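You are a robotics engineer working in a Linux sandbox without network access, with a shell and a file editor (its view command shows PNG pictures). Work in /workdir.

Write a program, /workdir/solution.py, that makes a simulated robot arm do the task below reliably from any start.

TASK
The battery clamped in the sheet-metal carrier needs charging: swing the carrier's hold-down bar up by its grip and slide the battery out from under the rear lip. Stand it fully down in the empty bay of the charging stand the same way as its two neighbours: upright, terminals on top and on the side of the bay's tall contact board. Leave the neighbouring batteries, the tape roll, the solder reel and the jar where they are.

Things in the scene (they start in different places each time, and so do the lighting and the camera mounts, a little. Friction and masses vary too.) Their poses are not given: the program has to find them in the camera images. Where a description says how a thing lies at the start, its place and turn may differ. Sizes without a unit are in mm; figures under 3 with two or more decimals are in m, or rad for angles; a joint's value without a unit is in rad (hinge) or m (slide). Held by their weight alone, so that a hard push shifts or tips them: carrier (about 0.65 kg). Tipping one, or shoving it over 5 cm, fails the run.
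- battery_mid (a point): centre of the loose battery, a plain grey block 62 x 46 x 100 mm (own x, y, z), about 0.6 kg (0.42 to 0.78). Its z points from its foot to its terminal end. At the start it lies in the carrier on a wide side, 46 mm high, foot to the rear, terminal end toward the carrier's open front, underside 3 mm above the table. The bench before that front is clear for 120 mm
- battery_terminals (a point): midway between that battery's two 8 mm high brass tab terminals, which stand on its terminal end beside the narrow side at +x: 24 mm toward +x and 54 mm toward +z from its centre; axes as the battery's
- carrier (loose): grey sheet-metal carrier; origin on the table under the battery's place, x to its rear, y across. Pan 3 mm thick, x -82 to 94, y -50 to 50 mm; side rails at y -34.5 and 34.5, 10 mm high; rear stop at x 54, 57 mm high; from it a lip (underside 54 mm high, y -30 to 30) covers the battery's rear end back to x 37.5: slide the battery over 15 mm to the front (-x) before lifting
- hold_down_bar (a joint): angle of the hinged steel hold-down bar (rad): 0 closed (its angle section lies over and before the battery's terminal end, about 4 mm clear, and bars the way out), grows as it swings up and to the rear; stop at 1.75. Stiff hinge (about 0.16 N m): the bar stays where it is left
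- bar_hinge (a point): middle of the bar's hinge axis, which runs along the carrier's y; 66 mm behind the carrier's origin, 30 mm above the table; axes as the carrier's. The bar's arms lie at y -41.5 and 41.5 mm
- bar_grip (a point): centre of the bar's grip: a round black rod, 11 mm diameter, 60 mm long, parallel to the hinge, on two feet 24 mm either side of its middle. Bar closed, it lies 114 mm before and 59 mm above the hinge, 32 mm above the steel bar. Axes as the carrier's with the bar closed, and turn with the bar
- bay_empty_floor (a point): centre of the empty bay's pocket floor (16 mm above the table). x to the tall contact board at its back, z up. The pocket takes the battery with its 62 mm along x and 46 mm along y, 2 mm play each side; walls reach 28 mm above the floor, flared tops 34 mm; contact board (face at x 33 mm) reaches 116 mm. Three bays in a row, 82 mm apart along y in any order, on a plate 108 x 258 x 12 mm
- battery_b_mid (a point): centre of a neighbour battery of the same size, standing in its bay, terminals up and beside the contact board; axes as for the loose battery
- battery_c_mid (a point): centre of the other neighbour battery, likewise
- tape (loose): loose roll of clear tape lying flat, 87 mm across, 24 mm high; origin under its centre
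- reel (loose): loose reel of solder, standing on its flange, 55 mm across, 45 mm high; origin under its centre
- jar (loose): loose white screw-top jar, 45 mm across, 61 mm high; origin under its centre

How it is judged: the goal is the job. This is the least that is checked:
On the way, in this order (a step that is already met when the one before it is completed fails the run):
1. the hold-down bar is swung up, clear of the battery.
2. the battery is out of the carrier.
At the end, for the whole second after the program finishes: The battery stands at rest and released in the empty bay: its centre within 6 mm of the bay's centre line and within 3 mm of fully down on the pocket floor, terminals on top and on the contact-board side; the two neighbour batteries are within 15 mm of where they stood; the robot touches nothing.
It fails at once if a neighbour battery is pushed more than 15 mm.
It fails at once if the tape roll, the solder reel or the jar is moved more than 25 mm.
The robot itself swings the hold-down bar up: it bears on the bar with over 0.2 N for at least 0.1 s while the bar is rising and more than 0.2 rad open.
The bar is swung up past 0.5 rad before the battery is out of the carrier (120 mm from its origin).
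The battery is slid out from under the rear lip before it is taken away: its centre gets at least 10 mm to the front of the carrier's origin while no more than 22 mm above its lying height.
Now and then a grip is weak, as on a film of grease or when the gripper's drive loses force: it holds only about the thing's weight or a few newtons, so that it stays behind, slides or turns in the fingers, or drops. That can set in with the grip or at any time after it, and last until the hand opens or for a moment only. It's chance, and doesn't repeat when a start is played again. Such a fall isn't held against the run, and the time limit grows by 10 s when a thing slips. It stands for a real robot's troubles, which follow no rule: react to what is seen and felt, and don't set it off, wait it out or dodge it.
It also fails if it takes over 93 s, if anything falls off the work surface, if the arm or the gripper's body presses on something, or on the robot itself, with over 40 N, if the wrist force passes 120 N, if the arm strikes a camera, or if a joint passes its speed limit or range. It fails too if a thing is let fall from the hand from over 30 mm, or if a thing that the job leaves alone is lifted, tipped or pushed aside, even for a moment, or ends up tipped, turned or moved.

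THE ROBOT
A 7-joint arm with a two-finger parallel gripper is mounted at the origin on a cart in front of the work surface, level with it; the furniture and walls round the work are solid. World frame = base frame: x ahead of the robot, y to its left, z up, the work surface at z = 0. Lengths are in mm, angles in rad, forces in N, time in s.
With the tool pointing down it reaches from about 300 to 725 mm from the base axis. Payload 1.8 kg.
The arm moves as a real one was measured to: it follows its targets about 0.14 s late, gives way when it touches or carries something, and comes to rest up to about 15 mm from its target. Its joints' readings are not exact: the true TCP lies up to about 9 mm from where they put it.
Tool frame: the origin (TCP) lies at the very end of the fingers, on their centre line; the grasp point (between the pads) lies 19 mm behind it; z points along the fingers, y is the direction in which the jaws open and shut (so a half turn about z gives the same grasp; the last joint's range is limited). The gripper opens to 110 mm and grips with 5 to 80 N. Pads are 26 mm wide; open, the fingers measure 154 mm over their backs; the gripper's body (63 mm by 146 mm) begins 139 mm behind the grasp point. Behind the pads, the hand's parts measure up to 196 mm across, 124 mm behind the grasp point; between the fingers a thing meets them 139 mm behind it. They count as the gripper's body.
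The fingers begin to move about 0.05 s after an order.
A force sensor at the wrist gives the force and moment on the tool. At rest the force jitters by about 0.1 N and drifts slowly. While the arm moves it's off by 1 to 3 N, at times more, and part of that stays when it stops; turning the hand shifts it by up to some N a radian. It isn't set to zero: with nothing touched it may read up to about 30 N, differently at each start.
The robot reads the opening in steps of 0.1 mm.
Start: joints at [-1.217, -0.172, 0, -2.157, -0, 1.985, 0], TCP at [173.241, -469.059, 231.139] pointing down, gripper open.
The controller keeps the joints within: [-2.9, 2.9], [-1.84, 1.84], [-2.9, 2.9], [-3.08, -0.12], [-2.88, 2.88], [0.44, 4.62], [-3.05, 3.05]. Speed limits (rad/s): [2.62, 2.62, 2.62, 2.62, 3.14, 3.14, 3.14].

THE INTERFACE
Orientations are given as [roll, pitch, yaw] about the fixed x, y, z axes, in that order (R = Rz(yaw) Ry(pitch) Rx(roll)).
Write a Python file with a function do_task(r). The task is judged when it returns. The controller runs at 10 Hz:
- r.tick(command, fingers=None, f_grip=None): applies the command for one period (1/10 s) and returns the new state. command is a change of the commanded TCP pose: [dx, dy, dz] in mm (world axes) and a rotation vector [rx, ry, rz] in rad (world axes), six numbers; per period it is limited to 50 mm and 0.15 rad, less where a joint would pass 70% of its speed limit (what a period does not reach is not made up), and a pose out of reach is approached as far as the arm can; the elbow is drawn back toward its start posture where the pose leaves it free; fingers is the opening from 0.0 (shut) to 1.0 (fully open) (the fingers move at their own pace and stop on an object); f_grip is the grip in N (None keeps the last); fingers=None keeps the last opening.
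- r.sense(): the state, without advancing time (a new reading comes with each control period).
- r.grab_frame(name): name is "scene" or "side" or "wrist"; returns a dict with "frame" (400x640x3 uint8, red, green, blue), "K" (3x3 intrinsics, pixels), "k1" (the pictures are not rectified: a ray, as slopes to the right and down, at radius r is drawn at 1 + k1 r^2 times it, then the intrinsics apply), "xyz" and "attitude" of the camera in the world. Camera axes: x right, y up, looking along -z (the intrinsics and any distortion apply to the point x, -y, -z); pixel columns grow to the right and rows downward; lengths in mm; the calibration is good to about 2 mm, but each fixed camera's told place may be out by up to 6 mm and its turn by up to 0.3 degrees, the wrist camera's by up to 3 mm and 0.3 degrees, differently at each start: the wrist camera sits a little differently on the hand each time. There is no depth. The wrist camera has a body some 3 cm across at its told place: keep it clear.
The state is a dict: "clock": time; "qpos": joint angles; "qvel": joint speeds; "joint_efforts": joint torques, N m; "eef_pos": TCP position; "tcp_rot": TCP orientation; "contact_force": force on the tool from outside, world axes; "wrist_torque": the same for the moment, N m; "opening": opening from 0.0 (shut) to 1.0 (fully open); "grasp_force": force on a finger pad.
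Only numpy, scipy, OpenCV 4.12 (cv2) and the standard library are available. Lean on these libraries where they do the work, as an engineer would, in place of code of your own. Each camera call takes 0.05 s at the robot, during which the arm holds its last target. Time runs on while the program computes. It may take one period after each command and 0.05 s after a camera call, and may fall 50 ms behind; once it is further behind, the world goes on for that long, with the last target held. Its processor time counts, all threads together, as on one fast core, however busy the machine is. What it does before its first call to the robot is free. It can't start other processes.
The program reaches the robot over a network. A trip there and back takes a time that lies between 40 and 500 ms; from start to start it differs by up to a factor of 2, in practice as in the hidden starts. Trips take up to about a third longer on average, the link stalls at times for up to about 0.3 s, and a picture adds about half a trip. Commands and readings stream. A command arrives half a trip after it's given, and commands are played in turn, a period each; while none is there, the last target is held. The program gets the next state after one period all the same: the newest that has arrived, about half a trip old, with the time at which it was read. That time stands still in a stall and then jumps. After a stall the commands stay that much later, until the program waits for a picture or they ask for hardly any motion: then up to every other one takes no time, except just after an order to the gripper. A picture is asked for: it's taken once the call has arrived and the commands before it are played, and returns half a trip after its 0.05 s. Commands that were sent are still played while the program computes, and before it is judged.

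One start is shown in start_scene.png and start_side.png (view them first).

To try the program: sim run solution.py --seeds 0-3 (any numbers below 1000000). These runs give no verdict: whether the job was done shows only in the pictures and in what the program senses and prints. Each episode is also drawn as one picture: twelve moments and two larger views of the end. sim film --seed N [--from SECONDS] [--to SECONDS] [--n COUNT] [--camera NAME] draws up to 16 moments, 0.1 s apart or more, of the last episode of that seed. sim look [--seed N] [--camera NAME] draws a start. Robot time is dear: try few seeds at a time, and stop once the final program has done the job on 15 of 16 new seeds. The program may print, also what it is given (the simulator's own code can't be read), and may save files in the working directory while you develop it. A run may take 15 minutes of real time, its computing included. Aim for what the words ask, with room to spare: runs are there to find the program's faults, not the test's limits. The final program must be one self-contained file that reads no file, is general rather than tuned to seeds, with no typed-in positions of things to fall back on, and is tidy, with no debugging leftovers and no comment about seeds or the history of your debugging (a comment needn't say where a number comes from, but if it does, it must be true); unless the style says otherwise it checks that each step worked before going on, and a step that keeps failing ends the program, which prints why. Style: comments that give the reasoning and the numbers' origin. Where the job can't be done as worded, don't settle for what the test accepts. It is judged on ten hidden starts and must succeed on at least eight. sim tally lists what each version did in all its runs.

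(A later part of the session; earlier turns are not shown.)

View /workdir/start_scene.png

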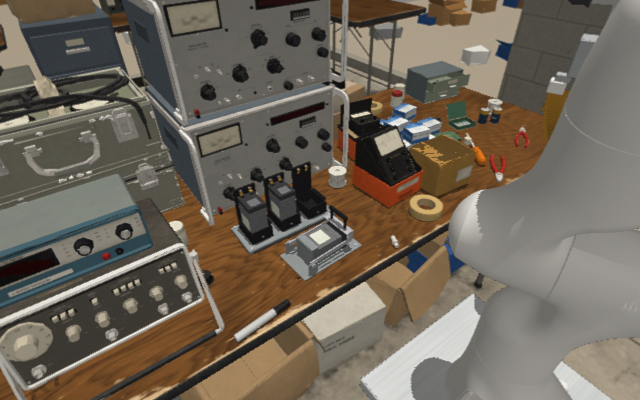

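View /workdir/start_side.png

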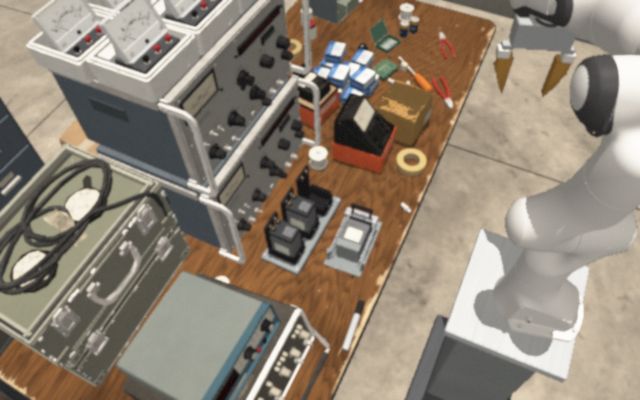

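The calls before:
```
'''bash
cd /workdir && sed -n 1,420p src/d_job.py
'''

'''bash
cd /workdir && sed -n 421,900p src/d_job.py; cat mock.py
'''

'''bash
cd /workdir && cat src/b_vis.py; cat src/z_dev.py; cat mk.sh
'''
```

```text
# --------------------------------------------------------------------- job

# Keep-out boxes round the bench's fixed equipment, triangulated from the two fixed
# cameras. The things of the job are searched for in the free area between them.
FURNITURE = [block((690, 1100), (-260, 230), (0, 800)),     # instrument stack behind
             block((658, 700), (195, 230), (0, 600)),       # and its handles
             block((655, 700), (-250, -210), (0, 600)),
             block((535, 700), (-420, -222), (0, 172)),     # meter on the right
             block((465, 535), (-350, -224), (0, 135)),     # and its sloping front
             block((340, 700), (-420, -215), (0, 62)),      # low clutter on that side
             block((415, 700), (315, 700), (0, 200)),       # instrument on the left,
             block((375, 415), (315, 700), (0, 100)),       # its prop
             block((450, 700), (360, 700), (0, 290))]       # and the one on top of it
FREE_AREA = ((340, 680), (-220, 310))
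BENCH = block((300, 1100), (-900, 900), (-50, 0))
OVERVIEW = stance((455, 50, 330), 0, -8 * DEG)      # the wrist camera sees the free area

BATTERY_POINTS = outline([(pose(), BATTERY)], 20)
BAR_CLEAR = 1.22        # from here on the bar stands over the lip or behind it
BAR_SQUEEZE = 8.0       # the bar takes 1.3 N; the rod has to turn between the pads
SQUEEZE = 70.0
SLIDE = 32.0            # twice the 15 mm that frees the battery from the lip
TOP_GRIP = 33 * Z       # near the top, where the fingers are thin between the neighbours
HOVER = np.array([-9.0, 0.0, BAY_RIM - BAY_FLOOR + 14])     # off the board, above the rim


class Job:
    def __init__(self, robot):
        self.arm = Arm(robot)
        self.bar = 0.0
        self.carrier = self.stand = self.stand_model = self.bay = self.bay_lean = None
        self.carrier_model = self.carrier_boxes = self.spots = None
        self.battery = None                 # where it was last seen or put
        self.in_hand = None                 # its pose in the tool frame while gripped

    # -- getting about

    def things(self):
        return self.carrier_boxes + placed(self.stand, self.stand_model.solids)

    def obstacles(self):
        return FURNITURE + self.things()

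    def note_carrier(self, T, bar):
        self.carrier, self.bar = T, bar
        self.carrier_model = carrier_model(bar)
        self.carrier_boxes = placed(T, self.carrier_model.solids)

    def room(self, h, gap):
        """Clearance of the hand in a stance."""
        return clearance(apply(tool(h), hand_points(gap)), self.obstacles() + [BENCH])

    def travel(self, goal, margin=18.0, speed=280.0, detours=()):
        """Go to a stance by the lowest clear way: direct, or by one of the lists of points."""
        arm, boxes = self.arm, self.obstacles() + [BENCH]
        start, points = arm.goal, hand_points(round(max(arm.opening(), arm.gap)))
        low, high = sorted((start[2], goal[2]))
        if arm.held:
            points, low = np.vstack([points, apply(self.in_hand, BATTERY_POINTS)]), high
        elif self.battery is not None:
            boxes.append((self.battery, BATTERY))

        def room(a, b):
            return clearance(swept(points, a, b), boxes)

        def exit_at(h, z):
            # Straight up, or else slanting so as to get out from under the raised bar.
            rise = max(z - h[2], 0)
            away = rise * unit((h[:3] - apply(self.carrier @ bar_pose(self.bar), GRIP)) * [1, 1, 0])
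            tops = (shifted(h, rise * Z + slant * away) for slant in (0, 0.25, 0.5))
            return next((top for top in tops if room(h, top) > min(10, room(h, h) - 4)), None)

        for z in np.arange(low, max(high, 280) + 21, 20):
            a, b = exit_at(start, z), exit_at(goal, z)
            if a is None or b is None:
                continue
            # Straight across, or with the hand upright on the way to sweep less room.
            upright = np.array([a, (a + b) / 2, b]) * [1, 1, 1, 1, 0]
            ways = [[a, b], [a, upright[1], b], [a, upright[0], upright[2], b]]
            ways += [[a, *(np.r_[p[:2], b[2:]] for p in detour), b] for detour in detours]
            need = np.clip(min(room(a, a), room(b, b)) - 2, 10, margin)
            for way in ways:
                legs = list(zip(way, way[1:]))
                if (all(room(*leg) > need for leg in legs) and all(
                        arm.reaches(h, 0.06) for leg in legs for h in np.linspace(*leg, 5)[1:])):
                    for h in way + [goal]:
                        arm.move(h, speed)
                    return
        raise Retry("there is no clear way for the hand")

    def withdraw(self, z):
        """Raise the empty hand to a height: straight up, or along the fingers if safer."""
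        arm, h = self.arm, self.arm.goal
        rise, points = max(z - h[2], 0), hand_points(round(arm.gap))
        ends = (shifted(h, rise * Z), backed(h, rise / np.cos(h[4])))
        arm.move(max(ends, key=lambda end: min(
            clearance(swept(points, (3 * h + end) / 4, end), self.obstacles()), 8)), 200)

    # -- seeing

    @staticmethod
    def places(step, heights=(0,)):
        return np.array(list(product(*(np.arange(*span, step) for span in FREE_AREA), heights)))

    def survey(self):
        """Find the carrier, the stand and its empty bay."""
        self.arm.move(OVERVIEW, 330)
        self.arm.rest()
        view, places = self.arm.look(), self.places(8)
        model = carrier_model(0.0)
        # The pan looks much the same end for end; the grip and the battery do not.
        guesses = [T @ turn for T in model.search(view, yaws(6 * DEG), places, 2)
                   for turn in (pose(), pose(12 * X, np.pi * Z))]
        model.include(rod_model(Z), pose(HINGE + GRIP))
        model.include(BATTERY_MODEL, self.lying())
        carrier = self.best_fit(model, view, guesses, LEVEL)
        guess, = stand_model(()).search(view, yaws(4 * DEG), places, 1)
        models = {bay: stand_model([y for y in BAYS if y != bay]) for bay in BAYS}
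        fits = {bay: m.fit(view, guess, LEVEL) for bay, m in models.items()}
        self.bay = max(BAYS, key=lambda bay: fits[bay].evidence)
        if min(carrier.share, fits[self.bay].share) < SEEN:
            raise Retry("the carrier or the stand is not to be seen")
        self.note_carrier(carrier.pose, 0.0)
        self.stand, self.stand_model = fits[self.bay].pose, models[self.bay]
        self.battery = self.carrier @ self.lying()
        self.choose_bay_lean()
        self.choose_spots(view)

    def choose_spots(self, view):
        """List places to stand the battery where the bench is seen to be bare, best first."""
        ring = np.vstack([yaws(step * DEG) @ (radius * X)
                          for radius, step in ((12, 60), (30, 30), (48, 15))])
        boxes, spots = self.obstacles(), self.places(7)
        edge = spots[:, 0] - FREE_AREA[0][0]
        # Near the carrier's front, and a battery's length from the edge in case it topples.
        cost = (np.linalg.norm(spots - apply(self.carrier, -145 * X), axis=1)
                + 1.2 * np.maximum(110 - edge, 0))
        usable = (edge > 55) & (distances(spots, boxes) > 42) & (distances(spots, FURNITURE) > 52)
        spots = spots[usable][cost[usable].argsort()]
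        points = (spots[:, None] + ring).reshape(-1, 3)
        seen = view.sees(points, self.things()) & (distances(points, self.things()) > 8)
        wood = view.wood[view.index(view.project(points))] > 0.3
        bare, covered = ((seen & w).reshape(-1, len(ring)).sum(1) for w in (wood, ~wood))
        self.spots = []
        for spot in spots[(bare > len(ring) / 2) & (covered < 2)]:
            if all(np.linalg.norm(spot - other) > 27 for other in self.spots):
                self.spots.append(spot)

    def choose_bay_lean(self):
        """Lean back just enough to keep hand and camera off the instruments behind the bay."""
        point, yaw = apply(self.stand @ seat(self.bay), TOP_GRIP), heading(self.stand[:3, 0])
        for self.bay_lean in np.array([-15, -18, -21, -24]) * DEG:
            points = apply(tool(stance(point, yaw, self.bay_lean)), hand_points(60))
            if clearance(points[points[:, 2] > 200], FURNITURE) > 20:
                break

    @staticmethod
    def lying():
        """The clamped battery in the carrier's frame, up to the side its terminals are on."""
        T = pose((0, 0, 3 + BATTERY[1]))
        T[:3, :3] = np.c_[Y, -Z, -X]
        return T

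    def see_carrier(self, view):
        fit = self.carrier_model.fit(view, aligned(self.carrier, Z), LEVEL,
                                     [(self.battery, BATTERY)], 12)
        if fit.share > SEEN:
            self.note_carrier(fit.pose, self.bar)
        return fit.share > SEEN

    def see_stand(self, view):
        others = self.carrier_boxes + [(self.battery, BATTERY)]
        starts = [pose(shift) @ aligned(self.stand, Z)
                  for shift in (0 * X, 5 * X, -5 * X, 5 * Y, -5 * Y)]
        fit = self.best_fit(self.stand_model, view, starts, LEVEL, others)
        if fit.share < SEEN:
            raise Retry("the stand is not to be seen")
        self.stand = fit.pose

    def see_bar(self, view):
        """Note the bar's angle from where its black grip is, and return the grip's centre."""
        def darkness(angle):
            rod = apply(self.carrier @ bar_pose(angle), GRIP + np.outer(np.arange(-24, 25, 6), Y))
            return -np.mean(view.light[view.index(view.project(rod))])

        def rod_at(angle):
            guess = self.carrier @ pose(apply(bar_pose(angle), GRIP))
            model = rod_model(local(guess, view.eye))
            return model.fit(view, guess, np.diag([5, 5, 1, 0, 0, 0.02]))

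        # The rod is 0.09 rad thick as seen from the hinge: a narrow dark ridge.
        angles = np.arange(-0.12, 1.9, 0.03)
        ridge = np.convolve([darkness(a) for a in angles], [-2, -1, 0, 2, 2, 2, 0, -1, -2], "valid")
        rival = max(map(rod_at, angles[4 + np.argsort(-ridge)[:6]]), key=lambda f: f.evidence)
        fit = rod_at(self.bar)
        if rival.share > fit.share + 0.2:
            fit = rival
        if fit.share < SEEN:
            raise Retry("the bar's grip is not to be seen")
        self.note_carrier(self.carrier, self.bar_angle(fit.pose[:3, 3]))
        return fit.pose[:3, 3]

    def bar_angle(self, grip):
        x, _, z = local(self.carrier, grip) - HINGE
        return np.arctan2(z, -x) - np.arctan2(GRIP[2], -GRIP[0])

    @staticmethod
    def best_fit(model, view, guesses, spread, others=(), reach=8):
        return max((model.fit(view, T, spread, others, reach) for T in guesses),
                   key=lambda fit: fit.evidence)

    def see_battery(self, view):
        """Refine the resting battery's pose, and tell from its marks which way round it is."""
        steps = np.arange(-15, 16, 3)
        places = self.battery[:3, 3] + np.array(list(product(steps, steps, (0,))))
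        flat = np.abs(self.battery[2, :3]).max() > np.cos(3 * DEG)
        guess, guesses = aligned(self.battery, Z) if flat else self.battery, []
        for half_turn in HALF_TURNS:
            turns = np.array([(pose(turn=a * DEG * Z) @ guess @ half_turn)[:3, :3]
                              for a in (-5, 0, 5)])
            guesses += BATTERY_MODEL.search(view, turns, places, 1)
        guesses.append(guess)
        others = self.things()
        fit = self.best_fit(BATTERY_MODEL, view, guesses, LEVEL if flat else LOOSE, others, 6)
        aslant = BATTERY_MODEL.fit(view, fit.pose, LOOSE, others, 6)
        if aslant.share > fit.share + 0.08:
            fit = aslant
        if fit.share < SEEN:
            raise Retry("the battery is not where it should be")
        self.battery = fit.pose

    def see_in_hand(self, view):
        """Measure how the battery sits between the pads, where it can slide and pitch."""
        T = self.arm.tcp()
        axes = np.kron(np.eye(2), T[:3, :3].T)
        guess = T @ self.in_hand
        firm = np.diag([3, 3, 2, 0.004, 0.01, 0.004]) @ axes
        fit = BATTERY_MODEL.fit(view, guess, firm)
        if fit.share < 0.72:
            def sightings(pitches, step, count):
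                steps = np.arange(-70, 71, step)
                places = guess[:3, 3] + np.array(list(product(steps, (0,), steps))) @ T[:3, :3].T
                turns = Rotation.from_rotvec(np.outer(pitches, T[:3, 1] * DEG)).as_matrix()
                return BATTERY_MODEL.search(view, turns @ guess[:3, :3], places, count)

            loose = np.diag([10, 3, 8, 0.03, 0.15, 0.02]) @ axes
            fit = self.best_fit(BATTERY_MODEL, view, sightings([0], 3, 3) + [guess], firm)
            guesses = sightings(np.arange(-102, 103, 6), 5, 5) + [fit.pose]
            pitched = self.best_fit(BATTERY_MODEL, view, guesses, loose)
            pitched = BATTERY_MODEL.fit(view, pitched.pose, loose, reach=4)
            # Seen end on, the pitch is less sure than it was before the grip: keep it
            # unless the picture clearly disagrees.
            if pitched.share > fit.share + 0.1 and pitched.evidence > fit.evidence:
                fit = pitched
        if fit.share < SEEN:
            raise Retry("the battery is not to be seen in the hand")
        self.battery, self.in_hand = fit.pose, relative(T, fit.pose)

    def search_battery(self, view, around, radius):
        """The best sighting of the battery, resting on any face, within a circle."""
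        neighbours = [(self.stand @ seat(y), BATTERY) for y in BAYS if y != self.bay]
        guesses = [self.carrier @ self.lying()]
        guesses += [pose(z * Z) @ self.stand @ seat(self.bay) for z in (0, 28)]
        for axis, height in ((0 * X, 52), (X, 25), (Y, 33), (-Y, 33)):
            turns = yaws(7.5 * DEG) @ pose(turn=90 * DEG * axis)[:3, :3]
            places = self.places(6, (height,))
            places = places[(distances(places, neighbours + FURNITURE) > 12)
                            & (np.linalg.norm(places[:, :2] - around[:2], axis=1) < radius)]
            guesses += BATTERY_MODEL.search(view, turns, places, 4)
        others = self.things()

        def fit_free(guess):
            # The empty pocket has much the battery's outline, but it cannot lie in its walls.
            fit = BATTERY_MODEL.fit(view, guess, LOOSE, others)
            shift, turn = np.split(difference(fit.pose, self.stand @ seat(self.bay)), 2)
            in_bay = np.hypot(*shift[:2]) < 10 and np.linalg.norm(turn) < 0.3
            body = apply(fit.pose, np.vstack([BATTERY_POINTS, np.diag(BATTERY), -np.diag(BATTERY)]))
            free = in_bay or clearance(body, others) > -9
            return fit if free else Fit(guess, 0.0, 0.0)

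        fit = max(map(fit_free, guesses), key=lambda f: f.evidence)
        fit = max((fit_free(fit.pose @ turn) for turn in HALF_TURNS), key=lambda f: f.evidence)
        # It may lie aslant on the carrier or the stand: tip the best guess until it fits.
        for _ in range(2):
            if fit.share < 0.8:
                tips = Rotation.from_rotvec(list(product((-0.3, -0.15, 0, 0.15, 0.3), repeat=3)))
                places = fit.pose[:3, 3] + list(product(range(-12, 13, 4), range(-12, 13, 4),
                                                        (-8, 0, 10, 20)))
                guesses = BATTERY_MODEL.search(view, tips.as_matrix() @ fit.pose[:3, :3], places, 4)
                fit = max(map(fit_free, guesses + [fit.pose]), key=lambda f: f.evidence)
        return fit

    def find_battery(self):
        """Look for a lost battery: first below the hand, then over all the free area."""
        arm = self.arm
        arm.gap = STROKE
        below = stance((min(arm.goal[0], OVERVIEW[0] + 90), arm.goal[1], 215), arm.goal[3], -8 * DEG)
        best = None
        for h, radius in ((below, 170), (shifted(OVERVIEW, (20, -120, -60)), 300),
                          (shifted(OVERVIEW, (20, 80, -60)), 300)):
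            self.travel(h)
            arm.rest()
            view = arm.look()
            fit = self.search_battery(view, h, radius)
            if best is None or fit.evidence > best.evidence:
                best = fit
            if best.share > 0.68 and best.evidence > 35:
                break
        if best.share < SEEN:
            raise Retry("the battery is nowhere to be seen")
        self.battery = best.pose

    # -- the hold-down bar

    def raise_bar(self):
        arm = self.arm

        def on_grip(angle):
            return stance(apply(self.carrier @ bar_pose(angle), GRIP), yaw, 0)

        yaw = wrap(2 * heading(self.carrier[:3, 1])) / 2
        arm.gap = STROKE
        self.travel(shifted(on_grip(self.bar), 65 * Z))
        arm.rest()
        view = arm.look()
        if not self.see_carrier(view):
            raise Retry("the carrier is not to be seen")
        grip = self.see_bar(view)
        if self.bar > BAR_CLEAR:
            return
        # As far as there is room for the hand, but short of the stop at 1.75.
        start = self.bar
        end = next((a for a in (1.68, 1.6, 1.5, 1.4) if self.room(on_grip(a), 20) > 20), 1.35)
        arm.gap = 36.0
        arm.move(stance(grip + 4 * Z, yaw, 0), 120)
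        arm.settle(2.0)
        try:
            arm.grip(11.0, BAR_SQUEEZE)
            offset = arm.goal - on_grip(start)
            arm.follow(lambda share: on_grip(start + share * (end - start)) + offset,
                       13 * (end - start))
            arm.rest()
        finally:
            self.note_carrier(self.carrier, self.bar_angle(arm.here()[:3] - 4 * Z))
            arm.release(21.0)               # the steel bar is close behind one finger
            arm.move(shifted(arm.goal, 45 * Z), 150)
        if self.bar < BAR_CLEAR:
            raise Retry("the bar did not come up")

    # -- picking the battery up

    def slide(self):
        """The shift that takes the battery out from under the lip (zero if it is free)."""
        x, y, z = local(self.carrier, self.battery[:3, 3])
        lengthwise = abs(self.battery[:3, 2] @ self.carrier[:3, 0]) > 0.9
        under = lengthwise and -24 < x < 15 and abs(y) < 15 and z < 40
        return -self.carrier[:3, 0] * (x + SLIDE) * under

    def grips(self, B):
        """Ways to grip a battery resting at B, the best first, as (stance, width)."""
        up = np.abs(B[2, :3]).argmax()
        if up == 2:
            # Only the first leads straight to the bay; the others serve to turn it.
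            point = apply(B, TOP_GRIP * np.sign(B[2, 2]))
            options = [(0, self.bay_lean), *product((0, 2, 1, -1), (0, -25 * DEG, 25 * DEG))]
            for quarter, lean in options:
                yaw = wrap(heading(B[:3, 0]) + quarter * np.pi / 2)
                yield stance(point, yaw, lean), 2 * BATTERY[1 - quarter % 2]
        else:
            # Leaning toward the terminal end, so that the quarter turn ends with the
            # opposite lean; 11 mm above the centre, to pass over the carrier's rails.
            # The last three leans only serve to lay it down in a better place.
            point = apply(B, 6 * Z) + 11 * Z
            for leans in ((42, 36, 50), (30, 58, 24), (0, -20, -40)):
                for side, lean in product((1, -1), leans):
                    yield (stance(point, heading(side * B[:3, 2]), side * lean * DEG),
                           2 * BATTERY[1 - up])

    def roomy_grips(self):
        """The grips that the hand has room for, as (stance, width, opening)."""
        boxes, tight = self.obstacles(), []
        for h, width in self.grips(self.battery):
            slid = shifted(h, self.slide())
            way = (h, backed(h, 45), slid, shifted(slid, 30 * Z), shifted(slid, 60 * Z))

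            def clear(gap, margin):
                # The finger ends have to come close to things; the rest does not.
                points = hand_points(gap)
                behind = np.vstack([apply(tool(g), points[points[:, 2] < -60]) for g in way])
                return (clearance(behind, boxes) > margin and self.room(h, gap) > -3
                        and self.arm.can_stay(h) and self.arm.reaches(way[1]))

            if clear(width + 26, 10):
                yield h, width, width + 26
            elif clear(width + 14, 4):
                tight.append((h, width, width + 14))
        yield from tight

    def choose_grip(self, planned=None):
        """The best grip that leads on; one like `planned` if that is still possible."""
        if planned is not None:
            for grip in self.roomy_grips():
                if grip[0][4] == planned[4] and abs(grip[0][3] - planned[3]) < 15 * DEG:
                    return grip
        roundabout = []
        for grip in self.roomy_grips():
            self.in_hand = aligned(relative(tool(grip[0]), self.battery), Y)
            if self.fits_bay() or self.place(grip[0][3], Z) is not None:
                return grip
            roundabout.append((grip, self.in_hand))
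        for grip, self.in_hand in roundabout:
            if self.choose_place(grip[0][3]) is not None:
                return grip
        raise Retry("the hand cannot get at the battery")

    def viewpoint(self, h):
        """Where to look from before a grip: from one side, a standing battery shows its foot."""
        near, points = backed(h, 45), hand_points(round(self.arm.gap))
        side = tool(h)[:3, 0] * [1, 1, 0] * (abs(self.battery[2, 2]) > 0.7)
        views = [shifted(near, 25 * Z + aside * side * np.sign(side[0])) for aside in (-65, 65, 0)]
```

```text
        return max(views, key=lambda view: min(
            clearance(swept(points, near, view), self.obstacles()),
            clearance(swept(points, view, shifted(view, 120 * Z)), self.obstacles()), 14))

    def pick(self):
        arm = self.arm
        h, width, gap = self.choose_grip()
        # Look from close by in the same posture, so that the joints' errors cancel.
        for _ in range(3):
            self.travel(self.viewpoint(h))
            arm.gap, before = gap, h
            arm.rest()
            view = arm.look()
            self.see_battery(view)
            if np.linalg.norm(local(self.carrier, self.battery[:3, 3])) < 80:
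                self.see_carrier(view)
            h, width, gap = self.choose_grip(before)
            if np.abs(h - before)[3:].max() < 15 * DEG:
                break
        else:
            raise Retry("it is not clear which way round the battery lies")
        arm.gap = gap
        arm.move(backed(h, 45), 180)
        arm.move(h, 100)
        arm.settle(2.0)
        # The pads will square it up and centre it.
        self.in_hand = aligned(relative(arm.tcp(), self.battery), Y)
        self.in_hand[1, 3] = 0
        arm.grip(width, SQUEEZE)
        # Lifting while it is still under the lip would tip the carrier.
        if not (self.slide_out() and self.lift()):
            print("The grip does not hold: gripping again.")
            self.let_go(gap)

    def secure(self):
        """Whether the pads press as they should, and well inside the battery's outline."""
        depth = -clearance([-PAD_BACK * Z], [(self.in_hand, BATTERY)])
        return depth > 4 and not self.arm.weak()

    def slide_out(self):
        """Draw the gripped battery from under the lip, if it is there."""
        arm = self.arm
        for _ in range(2):
            if self.slide().any() and self.secure():
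                # Carrying part of its weight lessens the drag on the loose carrier.
                arm.load = WEIGHT / 3
                arm.move(shifted(arm.goal, self.slide()), 70, arm.weak)
                arm.rest()
                view = arm.look()
                self.see_in_hand(view)
                self.see_carrier(view)
        return self.secure() and not self.slide().any()

    def lift(self):
        """Lift the battery a little and weigh it; put it back if it is not held well."""
        arm = self.arm

        def underside():
            return apply(self.battery, BATTERY_POINTS)[:, 2].min()

        support = underside()
        arm.load = WEIGHT
        arm.move(shifted(arm.goal, 28 * Z), 100, arm.weak)
        arm.rest()
        arm.load = float(np.clip(-arm.force()[2], 4.1, 7.7))    # 0.42 to 0.78 kg
        self.see_in_hand(arm.look())
        rise = underside() - support
        if self.secure() and rise > 12:
            return True
        arm.load = 0.0
        arm.move(shifted(arm.here(), -max(rise, 0) * Z), 100)
        arm.rest()
        return False

    # -- putting it down

    def holding(self, centre, yaw, up=Z):
        """The stance that holds the battery's centre at a point, its own axis `up` upward."""
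        axis = self.in_hand[:3, :3] @ up
        h = stance((0, 0, 0), yaw, np.arctan2(-axis[0], -axis[2]))
        return shifted(h, centre - (tool(h) @ self.in_hand)[:3, 3])

    def over_bay(self, offset):
        return self.holding(apply(self.stand @ seat(self.bay), offset), heading(self.stand[:3, 0]))

    def fits_bay(self):
        """Whether the battery can go into the bay as it is held."""
        h = self.over_bay((0, 0, 0))
        facing = (tool(h) @ self.in_hand)[:3, 0] @ self.stand[:3, 0]
        return (facing > 0.95 and -50 * DEG < h[4] < 2 * DEG and self.room(h, 56) > 2
                and self.arm.reaches(h))

    def place(self, yaw, up, ready=True):
        """A stance near `yaw` that rests the battery on the bench, its axis `up` upward.

        `ready` asks that there is then room for the best of the next grips.
        """
        if abs(self.in_hand[1, :3] @ up) > 0.5 or abs(self.holding(Z, 0, up)[4]) > 70 * DEG:
            return None
        options, boxes, load = [], self.obstacles(), apply(self.in_hand, BATTERY_POINTS)
        for turn in np.arange(-270, 271, 15) * DEG:
            h = self.holding(abs(BATTERY @ up) * Z, yaw + turn, up)
            regrip, width = next(self.grips(tool(h) @ self.in_hand))
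            turning = abs(turn) + abs(regrip[3] - h[3])
            # A radian of turning counts as much as 50 mm further from the best spot.
            options += [(turning + np.linalg.norm(spot - self.spots[0]) / 50,
                         h, regrip, width, spot) for spot in self.spots]
        for _, h, regrip, width, spot in sorted(options, key=lambda option: option[0]):
            h, regrip = shifted(h, spot), shifted(regrip, spot)
            stances = [(h, 88)] + [(regrip, width + 26)] * ready
            # There must be room at the spot and, dearer to test, all the way down to it.
            if (all(comfortable(g) for g, _ in stances)
                    and all(clearance(swept(points, g, shifted(g, rise * Z)), boxes) > 14
                            for rise in (0, 150)
                            for g, points in [(h, load), *((g, hand_points(w)) for g, w in stances)])
                    and self.room(h, 88) > 2 and all(self.arm.can_stay(g) for g, _ in stances)
                    and self.arm.reaches(shifted(h, 90 * Z))):
                return h
        return None

    def choose_place(self, yaw):
        """Upright and ready if possible; failing that, upright anyhow or on a side."""
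        ways = ((Z, True), (Z, False), (Y, True), (-Y, True), (X, True), (-X, True))
        places = (self.place(yaw, *way) for way in ways)
        return next((h for h in places if h is not None), None)

    def press_down(self, h):
        """Lower the battery to a stance and on until its weight is borne."""
        arm = self.arm
        for beyond in (12, 20, 28):         # 12 mm of the arm's give is about its weight
            arm.move(shifted(h, -beyond * Z), 42)
            arm.rest()
            if arm.force()[2] > -0.5 * arm.load:
                return
        raise Retry("the battery does not come to rest on anything")

    def set_down(self):
        arm = self.arm
        for _ in range(3):
            h = self.choose_place(arm.goal[3])
            if h is None:
                raise Failed("there is no room to put the battery down")
            centre = (tool(h) @ self.in_hand)[:3, 3]
            up = np.round((tool(h) @ self.in_hand)[2, :3])
            self.travel(shifted(h, 22 * Z))
            arm.rest()
            self.see_in_hand(arm.look())
            planned, h = h, self.holding(centre, h[3], up)
            if abs(h[4] - planned[4]) < 8 * DEG:
                break
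        else:
            raise Retry("the battery keeps turning in the fingers")
        self.press_down(h)
        self.let_go(arm.held + 26)

    def let_go(self, gap):
        """Release the battery where it rests and take the fingers clear of it."""
        arm = self.arm
        self.battery = arm.tcp() @ self.in_hand
        arm.release(gap)
        top = apply(self.battery, BATTERY_POINTS)[:, 2].max()
        self.withdraw(top + 45)

    def insert(self):
        arm = self.arm
        # Turn while still low over the clear bench, then cross to the bay.
        turned = np.r_[arm.goal[:3], self.over_bay(HOVER)[3:]]
        if self.room(turned, 46) > 20 and arm.reaches(turned):
            self.travel(turned)
            if arm.weak() and clearance([self.battery[:3, 3] * [1, 1, 0]], self.obstacles()) > 35:
                print("The grip has gone weak: gripping again.")
                self.press_down(self.holding(np.r_[self.battery[:2, 3], BATTERY[2]], turned[3]))
                self.let_go(72.0)
                return
        # Along the front of the stand where the raised bar leaves room, rather than
        # high over the neighbours: a fall from there can carry it off the bench.
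        side = np.clip(local(self.stand, arm.goal[:3])[1], -145, 145)
        lane = apply(self.stand, [(-79, side, 0), (-79, self.bay, 0)])
        self.travel(self.over_bay(HOVER - 8 * X), 12, 200, (lane[1:], lane))
        for aim in ((0, 0), (1.5, 0)):      # then nearer the board, which guides it
            arm.move(self.over_bay(HOVER), 80)
            arm.rest()
            # Battery and stand in one picture: the camera's own errors cancel.
            view = arm.look()
            self.see_in_hand(view)
            self.see_stand(view)
            if not self.fits_bay():
                raise Retry("the battery has turned in the fingers")
            if self.enter(aim):
                h = self.over_bay((*aim, 0))
                self.press_down(h)
                if arm.here()[2] - h[2] < 7:
                    self.let_go(60.0)
                    return
            arm.move(shifted(arm.goal, (self.over_bay(HOVER)[2] - arm.goal[2]) * Z), 100)
        # It may hang askew; standing it on the bench makes it upright again.
        self.set_down()
        raise Retry("the battery jams in the bay")

    def enter(self, aim):
        """Get the battery's foot past the top of the pocket's walls, 28 mm above its floor."""
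        arm = self.arm
        arm.move(self.over_bay((*aim, 40)), 40)
        arm.settle(1.2, 2)
        inside = self.over_bay((*aim, 19))
        arm.move(inside, 50)
        arm.rest()

        def entered():
            return arm.here()[2] - inside[2] < 4.5

        if not entered():
            # It rests on a wall with a few newtons. At the foot the arm gives some 5 mm/N,
            # so the target has to circle 10 mm wide to slide it off.
            def circle(share):
                angle = 4 * np.pi * share
                radius = 10 * min(1, 6 * share, 6 * (1 - share))
                return shifted(inside, radius * (np.cos(angle) * Y + np.sin(angle) * X))

            arm.follow(circle, 22, entered)
            arm.step(inside)
        return entered()

    def seated(self):
        """Whether the battery is seen to stand in the bay as it should."""
        arm = self.arm
        if np.linalg.norm(local(self.stand @ seat(self.bay), self.battery[:3, 3])) > 20:
            return False
        arm.gap = 72.0
        self.travel(stance(apply(self.stand @ seat(self.bay), (-25, 0, 105)),
                           heading(self.stand[:3, 0]), self.bay_lean))
        arm.rest()
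        view = arm.look()
        self.see_stand(view)
        self.see_battery(view)
        error = difference(self.battery, self.stand @ seat(self.bay))
        return (np.linalg.norm(error[:2]) < 5 and error[2] < 5
                and np.linalg.norm(error[3:]) < 8 * DEG)

    def charge(self):
        """Take the battery to the bay from wherever it is."""
        arm = self.arm
        for _ in range(12):
            if not arm.held:
                if self.battery is None:
                    self.find_battery()
                if self.seated():
                    return
                self.pick()
            elif self.fits_bay():
                self.insert()
            else:
                self.set_down()
        raise Failed("regripping does not get the battery into the bay")

    def recover(self):
        """After a mishap, back off; keep the battery if it is held, else look for it anew."""
        arm = self.arm
        arm.rest()
        if arm.held and not self.slide().any():
            arm.move(shifted(arm.here(), 15 * Z), 100)
            arm.rest()
            try:
                self.see_in_hand(arm.look())
                return
            except Retry:
                # Held, but not clear how: lower it until something bears its weight.
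                arm.move(np.r_[arm.goal[:2], 30, arm.goal[3:]], 40, lambda: arm.force()[2] > -1)
                arm.rest()
        arm.release(min(max(arm.opening() + 20, arm.gap), STROKE))
        self.withdraw(160)
        self.battery = None


def persist(name, step, tries, recover=None):
    """Run a step until it works."""
    for attempt in range(tries):
        try:
            if attempt and recover:
                recover()
            return step()
        except Retry as trouble:
            print(f"{name}: {trouble}")
    raise Failed(f"{name} failed {tries} times")


def do_task(r):
    cv2.setNumThreads(1)
    job = Job(r)
    try:
        persist("finding the things", job.survey, 2)
        persist("raising the bar", job.raise_bar, 4)
        persist("moving the battery", job.charge, 6, job.recover)
        print("Done: the battery stands in the bay.")
    except Failed as reason:
        print(f"Stopped: {reason}.")
import solution as S,time,sys,collections
from solution import *
from g import Q0
np.set_printoptions(precision=0,suppress=True)
class A(Arm):
    def __init__(s): s.home=Q0;s.goal=OVERVIEW.copy();s.gap=110;s.held=None;s.load=0;s.t=0;s.path=[]
    def tcp(s): return tool(s.goal)
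    def here(s): return s.goal
    def opening(s): return s.held or s.gap
    def follow(s,p,n,u=None): s.goal=p(1.);s.t+=n/10+.4;s.path+=[p(u) for u in(.33,.66,1)];s.log.append((p(0.),p(1.),round(s.opening()),s.job.in_hand if s.held else None))
    def rest(s): s.t+=.5
    def settle(s,*a): s.t+=.8
    def force(s): return np.array([0,0,-6.])
    def weak(s): return False
    def grip(s,w,q): s.held=w;s.gap=0;s.t+=.4
    def release(s,g): s.held=None;s.gap=g;s.t+=.5
    def look(s): s.t+=.2
class J(Job):
    def __init__(s): s.arm=A();s.n=0;s.arm.job=s;s.arm.log=[]
    def see_battery(s,v):pass
    see_carrier=see_stand=see_battery
    def see_in_hand(s,v): s.battery=s.arm.tcp()@s.in_hand
    def press_down(s,h): s.arm.move(h,42);s.n+=1
W=View(dict(K=np.array([[300,0,320],[0,300,200],[0,0,1]]),k1=0,xyz=[450,0,900],attitude=[0,0,0],frame=np.full((400,640,3),(180,120,70),np.uint8)))
def one(k):
    g=np.random.default_rng(k);j=J()
    j.bay=g.choice(BAYS);j.stand=pose([g.uniform(602,626),g.uniform(-35,125),0],g.uniform(-7,7)*DEG*Z);j.stand_model=stand_model([y for y in BAYS if y!=j.bay])
    j.note_carrier(pose([g.uniform(436,478),g.uniform(-80,178),0],g.uniform(65,118)*DEG*Z),0)
    on=lambda a:stance(apply(j.carrier@bar_pose(a),GRIP),wrap(2*heading(j.carrier[:3,1]))/2,0)
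    e=next((a for a in (1.68,1.6,1.5,1.4) if j.room(on(a),20)>20),1.35);j.note_carrier(j.carrier,e);j.arm.goal=shifted(on(e),45*Z);j.arm.gap=21
    mode=sys.argv[1];j.choose_bay_lean();j.choose_spots(W)
    j.battery=j.carrier@j.lying()@HALF_TURNS[mode=='other']
    while mode in('wide','narrow','up'):
        ax,h={'wide':(X,23),'narrow':(Y,31),'up':(0*X,50)}[mode]
        j.battery=pose(apply(j.carrier,[g.uniform(-190,-110),g.uniform(-60,60),h]),g.uniform(0,6.3)*Z)@pose(turn=ax*g.choice([-1,1])*90*DEG);j.arm.goal=OVERVIEW.copy()
        if clearance(apply(j.battery,BATTERY_POINTS),j.obstacles())>0: break
    t=time.process_time();d=(j.carrier[:2,3],round(heading(j.carrier[:,0])/DEG),j.stand[:2,3],e,j.battery[:3,3],round(heading(j.battery[:,2])/DEG))
    try: j.charge();r='ok'
    except (Retry,Failed) as x: r=str(x)
    t=time.process_time()-t
    bx=FURNITURE+j.carrier_boxes[-4:];nb=[(j.stand@seat(y),BATTERY) for y in BAYS if y!=j.bay];m=[99,99];wh=0
    for a,b,w,H in j.arm.log:
        P=hand_points(w) if H is None else np.vstack([hand_points(w),apply(H,BATTERY_POINTS)])
        P=np.vstack([apply(tool(h),P) for h in np.linspace(a,b,20)]);P=P[P[:,2]>85];c=clearance(P,bx);wh=(a/[1,1,1,DEG,DEG],b/[1,1,1,DEG,DEG],w,int(np.argmin([clearance(P,[x]) for x in bx]))) if c<m[0] else wh;m=np.minimum(m,[c,clearance(P,nb)])
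    d=d[:4]+(float(j.bay),round(j.bay_lean/DEG),wh,m)
    return r,j.n,round(j.arm.t),round(t,1),[h/[1,1,1,DEG,DEG] for h in j.arm.path if not j.arm.reaches(h,.03)][:1],k,d
if __name__=='__main__':
    from multiprocessing import Pool
    R=Pool(4).map(one,range(int(sys.argv[2])))
    print(sys.argv[1],collections.Counter(r[:2] for r in R),'time',np.percentile([r[2] for r in R],[50,90,100]),'cpu max',max(r[3] for r in R),'unreach',sum(len(r[4]) for r in R))
    for r in [r for r in R if r[0]!='ok'][:8]+sorted(R,key=lambda r:r[-1][-1][0])[:6]+sorted(R,key=lambda r:r[-1][-1][1])[:2]: print('  ',r)
```

```text
# ------------------------------------------------------------------ vision

# What an edge looks like: any contrast, lighter inside, darker inside, or grey
# inside and wood outside. What a patch looks like: the order of View.tones.
ANY, LIGHTER, DARKER, ON_WOOD = range(4)
WOOD, NOT_WOOD, METAL, BLACK = range(4)

# share: how much of the visible edges the picture bears out (0 to 1).
# evidence: edge points found beyond chance, for choosing between rival poses.
Fit = namedtuple("Fit", "pose share evidence")


class View:
    """One picture, its camera, and the boxes (the hand) that stand in its way."""

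    def __init__(self, shot, screens=()):
        self.K, self.k1 = np.asarray(shot["K"]), float(shot["k1"])
        self.eye = np.asarray(shot["xyz"], float)
        self.axes = Rotation.from_euler("xyz", shot["attitude"]).as_matrix() * [1, -1, -1]
        self.screens = list(screens)
        self.rgb = np.ascontiguousarray(shot["frame"], np.float32)
        red, green, blue = cv2.split(self.rgb)
        total = red + green + blue
        # On a log scale an edge is as strong in shadow as in light.
        self.light = np.log(total / 3 + 25)
        # Red minus blue is about 0.25 of the sum on the bench, under 0.08 on greys.
        self.wood = np.clip(((red - blue) / (total + 30) - 0.06) / 0.14, 0, 1)
        # Haze lifts the blacks, so judge them by the picture's darkest parts.
        darkest = np.percentile(total[::4, ::4], 1)
        self.black = np.clip((darkest + 210 - total) / 120, 0, 1)
        # Brass is yellower than the bench: green lies nearer to red than to blue.
        self.brass = (self.wood > 0.6) & (green - blue > 0.58 * (red - blue))
        self.maps = None

    def project(self, points):
        return self.pixels((points - self.eye) @ self.axes)

    def pixels(self, q):
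        """Pixel coordinates of points given in camera axes."""
        x, y = q[..., 0] / q[..., 2], q[..., 1] / q[..., 2]
        # The cap keeps points far outside the picture from folding back into it.
        scale = 1 + self.k1 * np.minimum(x * x + y * y, 1.5)
        (fx, _, cx), (_, fy, cy) = self.K[:2].tolist()
        return np.stack([fx * scale * x + cx, fy * scale * y + cy], -1)

    def sees(self, points, boxes=()):
        uv = self.project(points)
        inside = ((uv > 3) & (uv < np.array(self.light.shape[::-1]) - 4)).all(1)
        return inside & ~hidden(self.eye, points, self.screens + list(boxes))

    def index(self, uv):
        """Nearest rows and columns; points outside land on the border."""
        h, w = self.light.shape
        return (np.clip(uv[..., 1] + 0.5, 0, h - 1).astype(np.int32),
                np.clip(uv[..., 0] + 0.5, 0, w - 1).astype(np.int32))

    def search_maps(self):
        """Tone likelihoods, and nearness to an edge by the direction of its slope.

        Of the latter, 16 maps are for a signed slope and 8 for a slope either way.
        """
        if self.maps is None:
            blind = np.ones(self.light.shape, np.uint8)
            blind[1:-1, 1:-1] = 0
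            for B, half in self.screens:
                uv = self.project(apply(B, half * list(product((-1, 1), repeat=3))))
                cv2.fillConvexPoly(blind, cv2.convexHull(uv.astype(np.int32)), 1)
            grey = 1 - self.wood
            tones = np.array([self.wood, grey, grey * (1 - self.black), grey * self.black])
            both = np.dstack([self.light, 0.4 * self.wood])
            both = cv2.GaussianBlur(both, (0, 0), 0.8) * 400
            slope = cv2.Sobel(both, -1, 1, 0) + 1j * cv2.Sobel(both, -1, 0, 1)
            size = np.abs(slope)
            slope = np.where(size[..., 0] > size[..., 1], slope[..., 0], slope[..., 1])
            at = np.nonzero(cv2.Canny(slope.real.astype(np.int16), slope.imag.astype(np.int16),
                                      60, 100))
            sector = np.angle(slope[at]) * 8 / np.pi
            near = np.empty((24,) + blind.shape, np.float32)
            for k in range(16):
                free = np.ones_like(blind)
                free[at] = np.abs((sector - k + 8) % 16 - 8) > 0.9
                near[k] = np.maximum(1 - cv2.distanceTransform(free, cv2.DIST_L2, 3) / 7, 0)
            near[16:] = np.maximum(near[:8], near[8:16])
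            # What cannot be seen counts as a middling match.
            np.copyto(tones, 0.7, where=blind > 0)
            np.copyto(near, 0.4, where=blind > 0)
            self.maps = tones, near
        return self.maps


def sample(image, uv):
    return cv2.remap(image, uv.astype(np.float32), None, cv2.INTER_LINEAR,
                     borderMode=cv2.BORDER_REPLICATE)


def edge_score(view, edges, looks, places):
    """How well edge points, shifted to each place (all in camera axes), lie on edges."""
    _, near = view.search_maps()
    facing = np.einsum("pk,nfk->fpn", unit(places), edges[:, 3:])
    facing += np.einsum("nk,nfk->fn", edges[:, 0], edges[:, 3:])[:, None] / places[:, 2:]
    p, n = np.nonzero(facing.min(0) < -0.15)
    point = places[p] + edges[n, 0]
    along, outward = (edges[n, k, :2] * point[:, 2:] - point[:, :2] * edges[n, k, 2:]
                      for k in (1, 2))
    sector = np.rint(np.arctan2(along[:, 0], -along[:, 1]) * (8 / np.pi)).astype(int)
    points_out = along[:, 0] * outward[:, 1] > along[:, 1] * outward[:, 0]
    signed = np.isin(looks, (LIGHTER, DARKER))[n]
    sector = np.where(signed, (sector + 8 * (points_out == (looks[n] == LIGHTER))) % 16,
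                      16 + sector % 8)
    # A slope of either sign is more often met by chance.
    hits = near[(sector,) + view.index(view.pixels(point))] - np.where(signed, 0.35, 0.5)
    return 4 * np.bincount(p, hits, len(places)) / len(edges)


class Model:
    """A thing as points along its edges, patches of known tone and solid boxes."""

    def __init__(self):
        self.edges = np.zeros((0, 5, 3))    # point, along, outward, two face normals
        self.looks = np.zeros(0, int)
        self.patches = np.zeros((0, 3))
        self.tones = np.zeros(0, int)
        self.solids = []

    def line(self, middle, half, outward, normals, look, step):
        n = max(2, int(2 * np.linalg.norm(half) / step))
        rows = [[middle + t * half, unit(half), outward, *normals]
                for t in np.linspace(-0.85, 0.85, n)]
        self.edges = np.concatenate([self.edges, rows])
        self.looks = np.r_[self.looks, [look] * n]

    def rectangle(self, centre, u, v, look, step=3):
        """Outline of a flat mark with half sides u and v, facing along u x v."""
        normal = unit(np.cross(u, v))
        for out, along in ((u, v), (-u, v), (v, u), (-v, u)):
            self.line(centre + out, along, unit(out), (normal, normal), look, step)

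    def box(self, box, look, step=6):
        B, half = box
        self.solids.append(box)
        for k, s, t in product(range(3), (-1, 1), (-1, 1)):
            i, j = (k + 1) % 3, (k + 2) % 3
            a, b = s * B[:3, i], t * B[:3, j]
            self.line(B[:3, 3] + a * half[i] + b * half[j], B[:3, k] * half[k],
                      unit(a + b), (a, b), look, step)

    def patch(self, tone, xs, ys, zs):
        points = list(product(xs, ys, zs))
        self.patches = np.concatenate([self.patches, points])
        self.tones = np.r_[self.tones, [tone] * len(points)]

    def include(self, other, T):
        edges = other.edges @ T[:3, :3].T
        edges[:, 0] += T[:3, 3]
        self.edges = np.concatenate([self.edges, edges])
        self.looks = np.r_[self.looks, other.looks]
        self.solids += placed(T, other.solids)

    def visible_edges(self, view, T, others):
        """Indices of the edge points that the view can show."""
        points = apply(T, self.edges[:, 0])
        to_eye = unit(local(T, view.eye) - self.edges[:, 0])
        flat = (self.edges[:, 3] == self.edges[:, 4]).all(1)
        grazing = np.where(flat, 0.15, 0.02)[:, None]
        faces = (np.einsum("nij,nj->ni", self.edges[:, 3:], to_eye) > grazing).sum(1)
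        # On a box, "inside" and "outside" only mean something on the silhouette.
        shown = np.where(flat | (self.looks == ANY), faces > 0, faces == 1)
        return np.flatnonzero(shown & view.sees(points, placed(T, self.solids) + list(others)))

    def match(self, view, T, ids, reach):
        """Look up to `reach` pixels across each edge for its place in the picture.

        Returns the offsets (pixels), their weights (0 to 1) and their derivatives
        with respect to a change of pose.
        """
        edges = self.edges[ids] @ T[:3, :3].T
        arm = edges[:, 0]
        points = arm + T[:3, 3]
        uv = view.project(points)
        slope = np.stack([view.project(points + e) - uv for e in (X, Y, Z)], -1)
        across = unit(np.einsum("nij,nj->ni", slope, edges[:, 1]))[:, ::-1] * [1, -1]
        across *= np.sign(np.einsum("ni,nij,nj->n", across, slope, edges[:, 2]))[:, None]
        steps = np.arange(-reach - 1.5, reach + 1.6, 0.5)
        line = uv[:, None] + steps[:, None] * across[:, None]
        rgb, wood = sample(view.rgb, line), sample(view.wood, line)
        rise = (rgb[:, 4:] - rgb[:, :-4]) / (rgb.mean((1, 2), keepdims=True) + 25)
        size, light = np.sqrt((rise ** 2).mean(2)), rise.mean(2)
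        looks = self.looks[ids, None]
        contrast = np.choose(looks, [size, -light, light, size])
        left, mid, right = contrast[:, :-2], contrast[:, 1:-1], contrast[:, 2:]
        steps = steps[3:-3]
        strength = np.clip((mid - 0.025) / 0.06, 0, 1) * ((mid >= left) & (mid > right))
        strength *= (looks != ON_WOOD) | (wood[:, 6:] - wood[:, :-6] > 0.35)
        appeal = strength * (0.5 + np.minimum(mid, 0.5)) / (1 + (steps / (0.6 * reach)) ** 2)
        best = np.arange(len(ids)), appeal.argmax(1)
        bend = np.maximum(2 * mid[best] - left[best] - right[best], 1e-6)
        offset = steps[best[1]] + np.clip(0.25 * (right[best] - left[best]) / bend, -0.5, 0.5)
        shift = np.einsum("ni,nij->nj", across, slope)
        return offset, strength[best], np.c_[shift, np.cross(arm, shift)]

    def fit(self, view, guess, spread, others=(), reach=8):
        """Refine a pose by robust least squares on the edges.

        `spread` holds, one per row, the changes of pose that are plausible (one
        standard deviation each); `others` are boxes that may hide the thing.
        """
        T, amount = guess, np.zeros(len(spread))
        for k, span in enumerate((reach, reach, max(reach // 2, 3), 3, 2)):
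            if k in (0, 3):
                ids = self.visible_edges(view, T, others)
                if len(ids) < 15:
                    return Fit(guess, 0.0, 0.0)
            offset, strength, J = self.match(view, T, ids, span)
            J, change = J @ spread.T, np.zeros(len(spread))
            for scale in (0.6 * span, 0.35 * span, 0.25 * span):
                # Neighbouring points share their errors, hence the factor below 1.
                w = 0.5 * strength / (1 + ((offset - J @ change) / scale) ** 2) ** 2
                change = np.linalg.solve(J.T * w @ J + np.eye(len(spread)),
                                         J.T @ (w * offset) - amount)
            amount = amount + change
            T = moved(guess, amount @ spread)
        support = strength * (np.abs(offset - J @ change) < 1.2)
        return Fit(T, support.mean(), (support - 0.4).sum())

    def search(self, view, turns, places, count):
        """The `count` best distinct poses among all pairs of a turn and a place."""
        tones, _ = view.search_maps()
        R = (view.axes.T @ turns).astype(np.float32).transpose(0, 2, 1)
        at = ((places - view.eye) @ view.axes).astype(np.float32)
        # The patches are cheap and weed out most; the edges rank the rest.
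        patches = self.patches.astype(np.float32) @ R
        score = np.array([tones[(self.tones,) + view.index(view.pixels(at[:, None] + p))].mean(1)
                          for p in patches])
        i, j = np.nonzero(score > score.max() - 0.2)
        score = tone = score[i, j]
        for most, points in ((25000, 50), (1500, 300)):
            keep = np.argsort(-score)[:most]
            i, j, tone = i[keep], j[keep], tone[keep]
            stride = max(1, len(self.edges) // points)
            edges, looks = self.edges[::stride].astype(np.float32), self.looks[::stride]
            score = tone.copy()
            for turn in np.unique(i):
                these = i == turn
                score[these] += edge_score(view, edges @ R[turn], looks, at[j[these]])
        found = []
        while len(found) < count and score.max() > 0:
            k = score.argmax()
            T = pose(places[j[k]])
            T[:3, :3] = turns[i[k]]
            found.append(T)
            alike = np.einsum("nij,ij->n", turns, turns[i[k]]) > 1 + 2 * np.cos(25 * DEG)
            score[alike[i] & (np.linalg.norm(places[j] - T[:3, 3], axis=1) < 14)] = 0
        return found


def yaws(step):
    """Rotation matrices for a full turn about the vertical."""
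    return Rotation.from_rotvec(np.outer(np.arange(0, 2 * np.pi - 1e-6, step), Z)).as_matrix()


class BatteryModel(Model):
    """A shadow can pass for the dark cap, so the brass tabs count as evidence too."""

    def fit(self, view, guess, spread, others=(), reach=8):
        fit = super().fit(view, guess, spread, others, reach)
        tabs = apply(fit.pose, [(24, -12, 56), (24, 12, 56)])
        tabs = tabs[view.sees(tabs, placed(fit.pose, self.solids) + list(others))]
        votes = [10 if view.brass[row - 2:row + 3, column - 2:column + 3].any() else -5
                 for row, column in zip(*view.index(view.project(tabs)))]
        return fit._replace(evidence=fit.evidence + sum(votes))


def battery_model():
    """The block, and its labels, terminal pads and dark cap as measured in pictures."""
    m = BatteryModel()
    m.box((pose(), BATTERY - 0.5), ANY, 5)          # its edges are slightly rounded
    m.rectangle(np.array([-13, 0, 50]), 13 * X, 13 * Y, LIGHTER, 2)
    for side in (-1, 1):
        m.rectangle(np.array([0, 23 * side, -8.3]), 17.7 * Z, 20.3 * side * X, LIGHTER)
        m.rectangle(np.array([23.4, 12 * side, 51]), 5 * X, 5 * Y, DARKER)
        for face, along in ((side * X, Y), (side * Y, X)):
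            m.line(face * BATTERY + 36.3 * Z, along * BATTERY, -Z, (face, face), DARKER, 2.5)
    m.patch(NOT_WOOD, (-25, 25), (-18, 18), (-44, 0, 44))
    return m


def bar_pose(angle):
    """Frame of the hold-down bar in the carrier's frame."""
    return pose(HINGE, angle * Y)


def carrier_model(angle):
    """The carrier with its bar at the given angle."""
    m = Model()
    m.box(block((-82, 94), (-50, 50), (0, 3)), ON_WOOD, 4)
    m.rectangle(np.array([47, 0, 57]), 9.5 * X, 30 * Y, ANY, 6)
    m.solids += [block((37.5, 57), (-30, 30), (3, 57))]
    for y in (-1, 1):
        m.solids += [block((-50, 54), (33 * y, 36 * y), (3, 10)),
                     block((54, 78), (43 * y, 50 * y), (3, 40))]
    m.solids += placed(bar_pose(angle), [
        block((-128, -102), (-44, 44), (8, 28)), block((-118, -110), (-28, 28), (28, 63)),
        block((-125, 6), (40, 43), (-6, 27)), block((-125, 6), (-43, -40), (-6, 27))])
    x, _, z = apply(bar_pose(angle), GRIP)
    m.patch(BLACK, (x,), (-24, -12, 0, 12, 24), (z,))
    m.patch(METAL, (-76, 0, 40, 88), (-44, 0, 44), (3,))
    m.patch(WOOD, (-92, 104), (-40, 0, 40), (0,))
    m.patch(WOOD, (-70, 0, 80), (-60, 60), (0,))
    return m


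def rod_model(towards):
    """Outline of the bar's round grip as seen from a direction in the carrier's axes."""
    m = Model()
    m.rectangle(np.zeros(3), 5.5 * unit(np.cross(Y, towards)), 30 * Y, DARKER, 2)
    return m


def seat(bay):
    """Pose, in the stand's frame, of a battery fully down in a bay."""
    return pose((0, bay, BAY_FLOOR + BATTERY[2]))


def stand_model(filled):
    """The stand with batteries in the given bays; board tops as measured in pictures."""
    m = Model()
    m.box(block((-54, 54), (-129, 129), (0, 12)), ON_WOOD, 5)
    for y in BAYS:
        m.box(block((33, 41), (y - 28.7, y + 28.7), (12, BAY_FLOOR + 116)), ON_WOOD, 4)
        m.solids.append(block((-40, 33), (y - 32, y + 32), (12, BAY_RIM)))
        m.patch(BLACK, (35,), (y - 22, y + 22), (130,))
    for y in filled:
        m.include(BATTERY_MODEL, seat(y))
    m.patch(METAL, (-48,), np.linspace(-120, 120, 7), (12,))
    m.patch(NOT_WOOD, (-20, 20), (-100, 0, 100), (16,))
    m.patch(WOOD, (-64,), np.linspace(-120, 120, 5), (0,))
    m.patch(WOOD, (-48, -35), (-140, 140), (0,))
    return m


BATTERY_MODEL = battery_model()
# The half turns that leave the battery's outline unchanged.
HALF_TURNS = [pose()] + [pose(turn=np.pi * axis) for axis in (Z, X, Y)]
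# Plausible errors of a first guess. Height and level are not quite known even for
# a thing on the bench, as the camera's pose carries the joints' reading errors.
LEVEL = np.diag([8, 8, 4, 0.006, 0.006, 0.08])
LOOSE = np.diag([8, 8, 4, 0.08, 0.08, 0.08])
SEEN = 0.5                                  # least share of edges for a sighting



# ---- dev harness
import pickle, time, traceback, sys
np.set_printoptions(precision=2,suppress=True,linewidth=170)
_do=do_task
def do_task(r):
    rec=dict(ticks=[],views=[],ev=[]); tag='%d'%int(abs(r.sense()['contact_force'][0])*1e4); J=[None]
    def ev(s): rec['ev'].append('%5.1f %s'%(r.sense()['clock'],s))
    def wrapm(cls,n,after):
        f=getattr(cls,n)
        def g(self,*a,**k):
            t=time.process_time()
            if cls is Job: J[0]=self
            try: o=f(self,*a,**k)
            except Retry as e:
                if not hasattr(e,'s'): e.s=1; ev('!! %s %s'%(n,e))
                raise
            after(self,a,o,time.process_time()-t); return o
        setattr(cls,n,g)
    wrapm(Arm,'step',lambda s,a,o,t:rec['ticks'].append((s.goal,s.here(),s.force(),s.state,s.command,s.held)))
    def vi(s,a,o,t): s.rec=dict(shot=a[0],screens=s.screens,fits=[],t=r.sense()['clock'],state=r.sense(),job={k:v for k,v in vars(J[0]).items() if isinstance(v,(np.ndarray,float))}); rec['views'].append(s.rec)
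    wrapm(View,'__init__',vi)
    wrapm(Model,'fit',lambda s,a,o,t:a[0].rec['fits'].append((s,o,a[3] if len(a)>3 else ())))
    for n in ('settle','grip','release'): wrapm(Arm,n,lambda s,a,o,t,n=n:ev('%s err %s F %s open %.1f gf %.1f'%(n,difference(s.tcp(),tool(s.goal))*[1,1,1,57,57,57],s.force(),s.opening(),s.state['grasp_force'])))
    P=lambda T:np.r_[T[:3,3],Rotation.from_matrix(T[:3,:3]).as_rotvec()/DEG]
    H=lambda h:h/[1,1,1,DEG,DEG]
    for n,f in dict(survey=lambda s,o:(P(s.carrier),P(s.stand),s.bay),see_carrier=lambda s,o:(P(s.carrier),o),see_stand=lambda s,o:P(s.stand),see_bar=lambda s,o:(local(s.carrier,o),s.bar),raise_bar=lambda s,o:s.bar,
        see_battery=lambda s,o:(P(s.battery),'carrier',local(s.carrier,s.battery[:3,3]),'bay',local(s.stand@seat(s.bay),s.battery[:3,3])),see_in_hand=lambda s,o:(P(s.in_hand),local(s.carrier,s.battery[:3,3]),s.arm.force()),search_battery=lambda s,o:(P(o.pose),o.share,o.evidence),find_battery=lambda s,o:P(s.battery),
        travel=lambda s,o:H(s.arm.goal),enter=lambda s,o:(o,s.arm.here()[:3]-s.arm.goal[:3],s.arm.force()),choose_grip=lambda s,o:(H(o[0]),o[2]),choose_place=lambda s,o:o if o is None else H(o),press_down=lambda s,o:(P(s.arm.tcp()@s.in_hand),local(s.stand@seat(s.bay),(s.arm.tcp()@s.in_hand)[:3,3]),s.arm.force())).items():
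        def aft(s,a,o,t,n=n,f=f):
            v=f(s,o); ev('%s (%.2f) %s'%(n,t,' '.join(map(str,v)) if isinstance(v,tuple) else v))
        wrapm(Job,n,aft)
    if 'hook' in globals(): hook(r,J,ev)
    rec['first']=r.grab_frame('side')
    try: _do(r); rec['last']=r.grab_frame('side')
    except Exception: print(traceback.format_exc())
    finally:
        for v in rec['views']:
            best={}
            for m,o,oth in v['fits']:
                k=len(m.edges)
                if k not in best or o.evidence>best[k][1][2]: best[k]=(vars(m),tuple(o),oth)
            v['fits']=list(best.values())
        pickle.dump(rec,open('data/r_%s.pkl'%tag,'wb')); w=[round(t[3]['clock'],1) for t in rec['ticks'] if t[5] and t[3]['grasp_force']<(5 if t[5]<20 else 50)]; print('tag',tag,rec['ev'][-1][-30:],'weak',w[:1],w[-1:])
cat src/a_head.py src/b_vis.py src/c_arm.py src/d_job.py > solution.py; cat solution.py src/z_dev.py > dev.py
```

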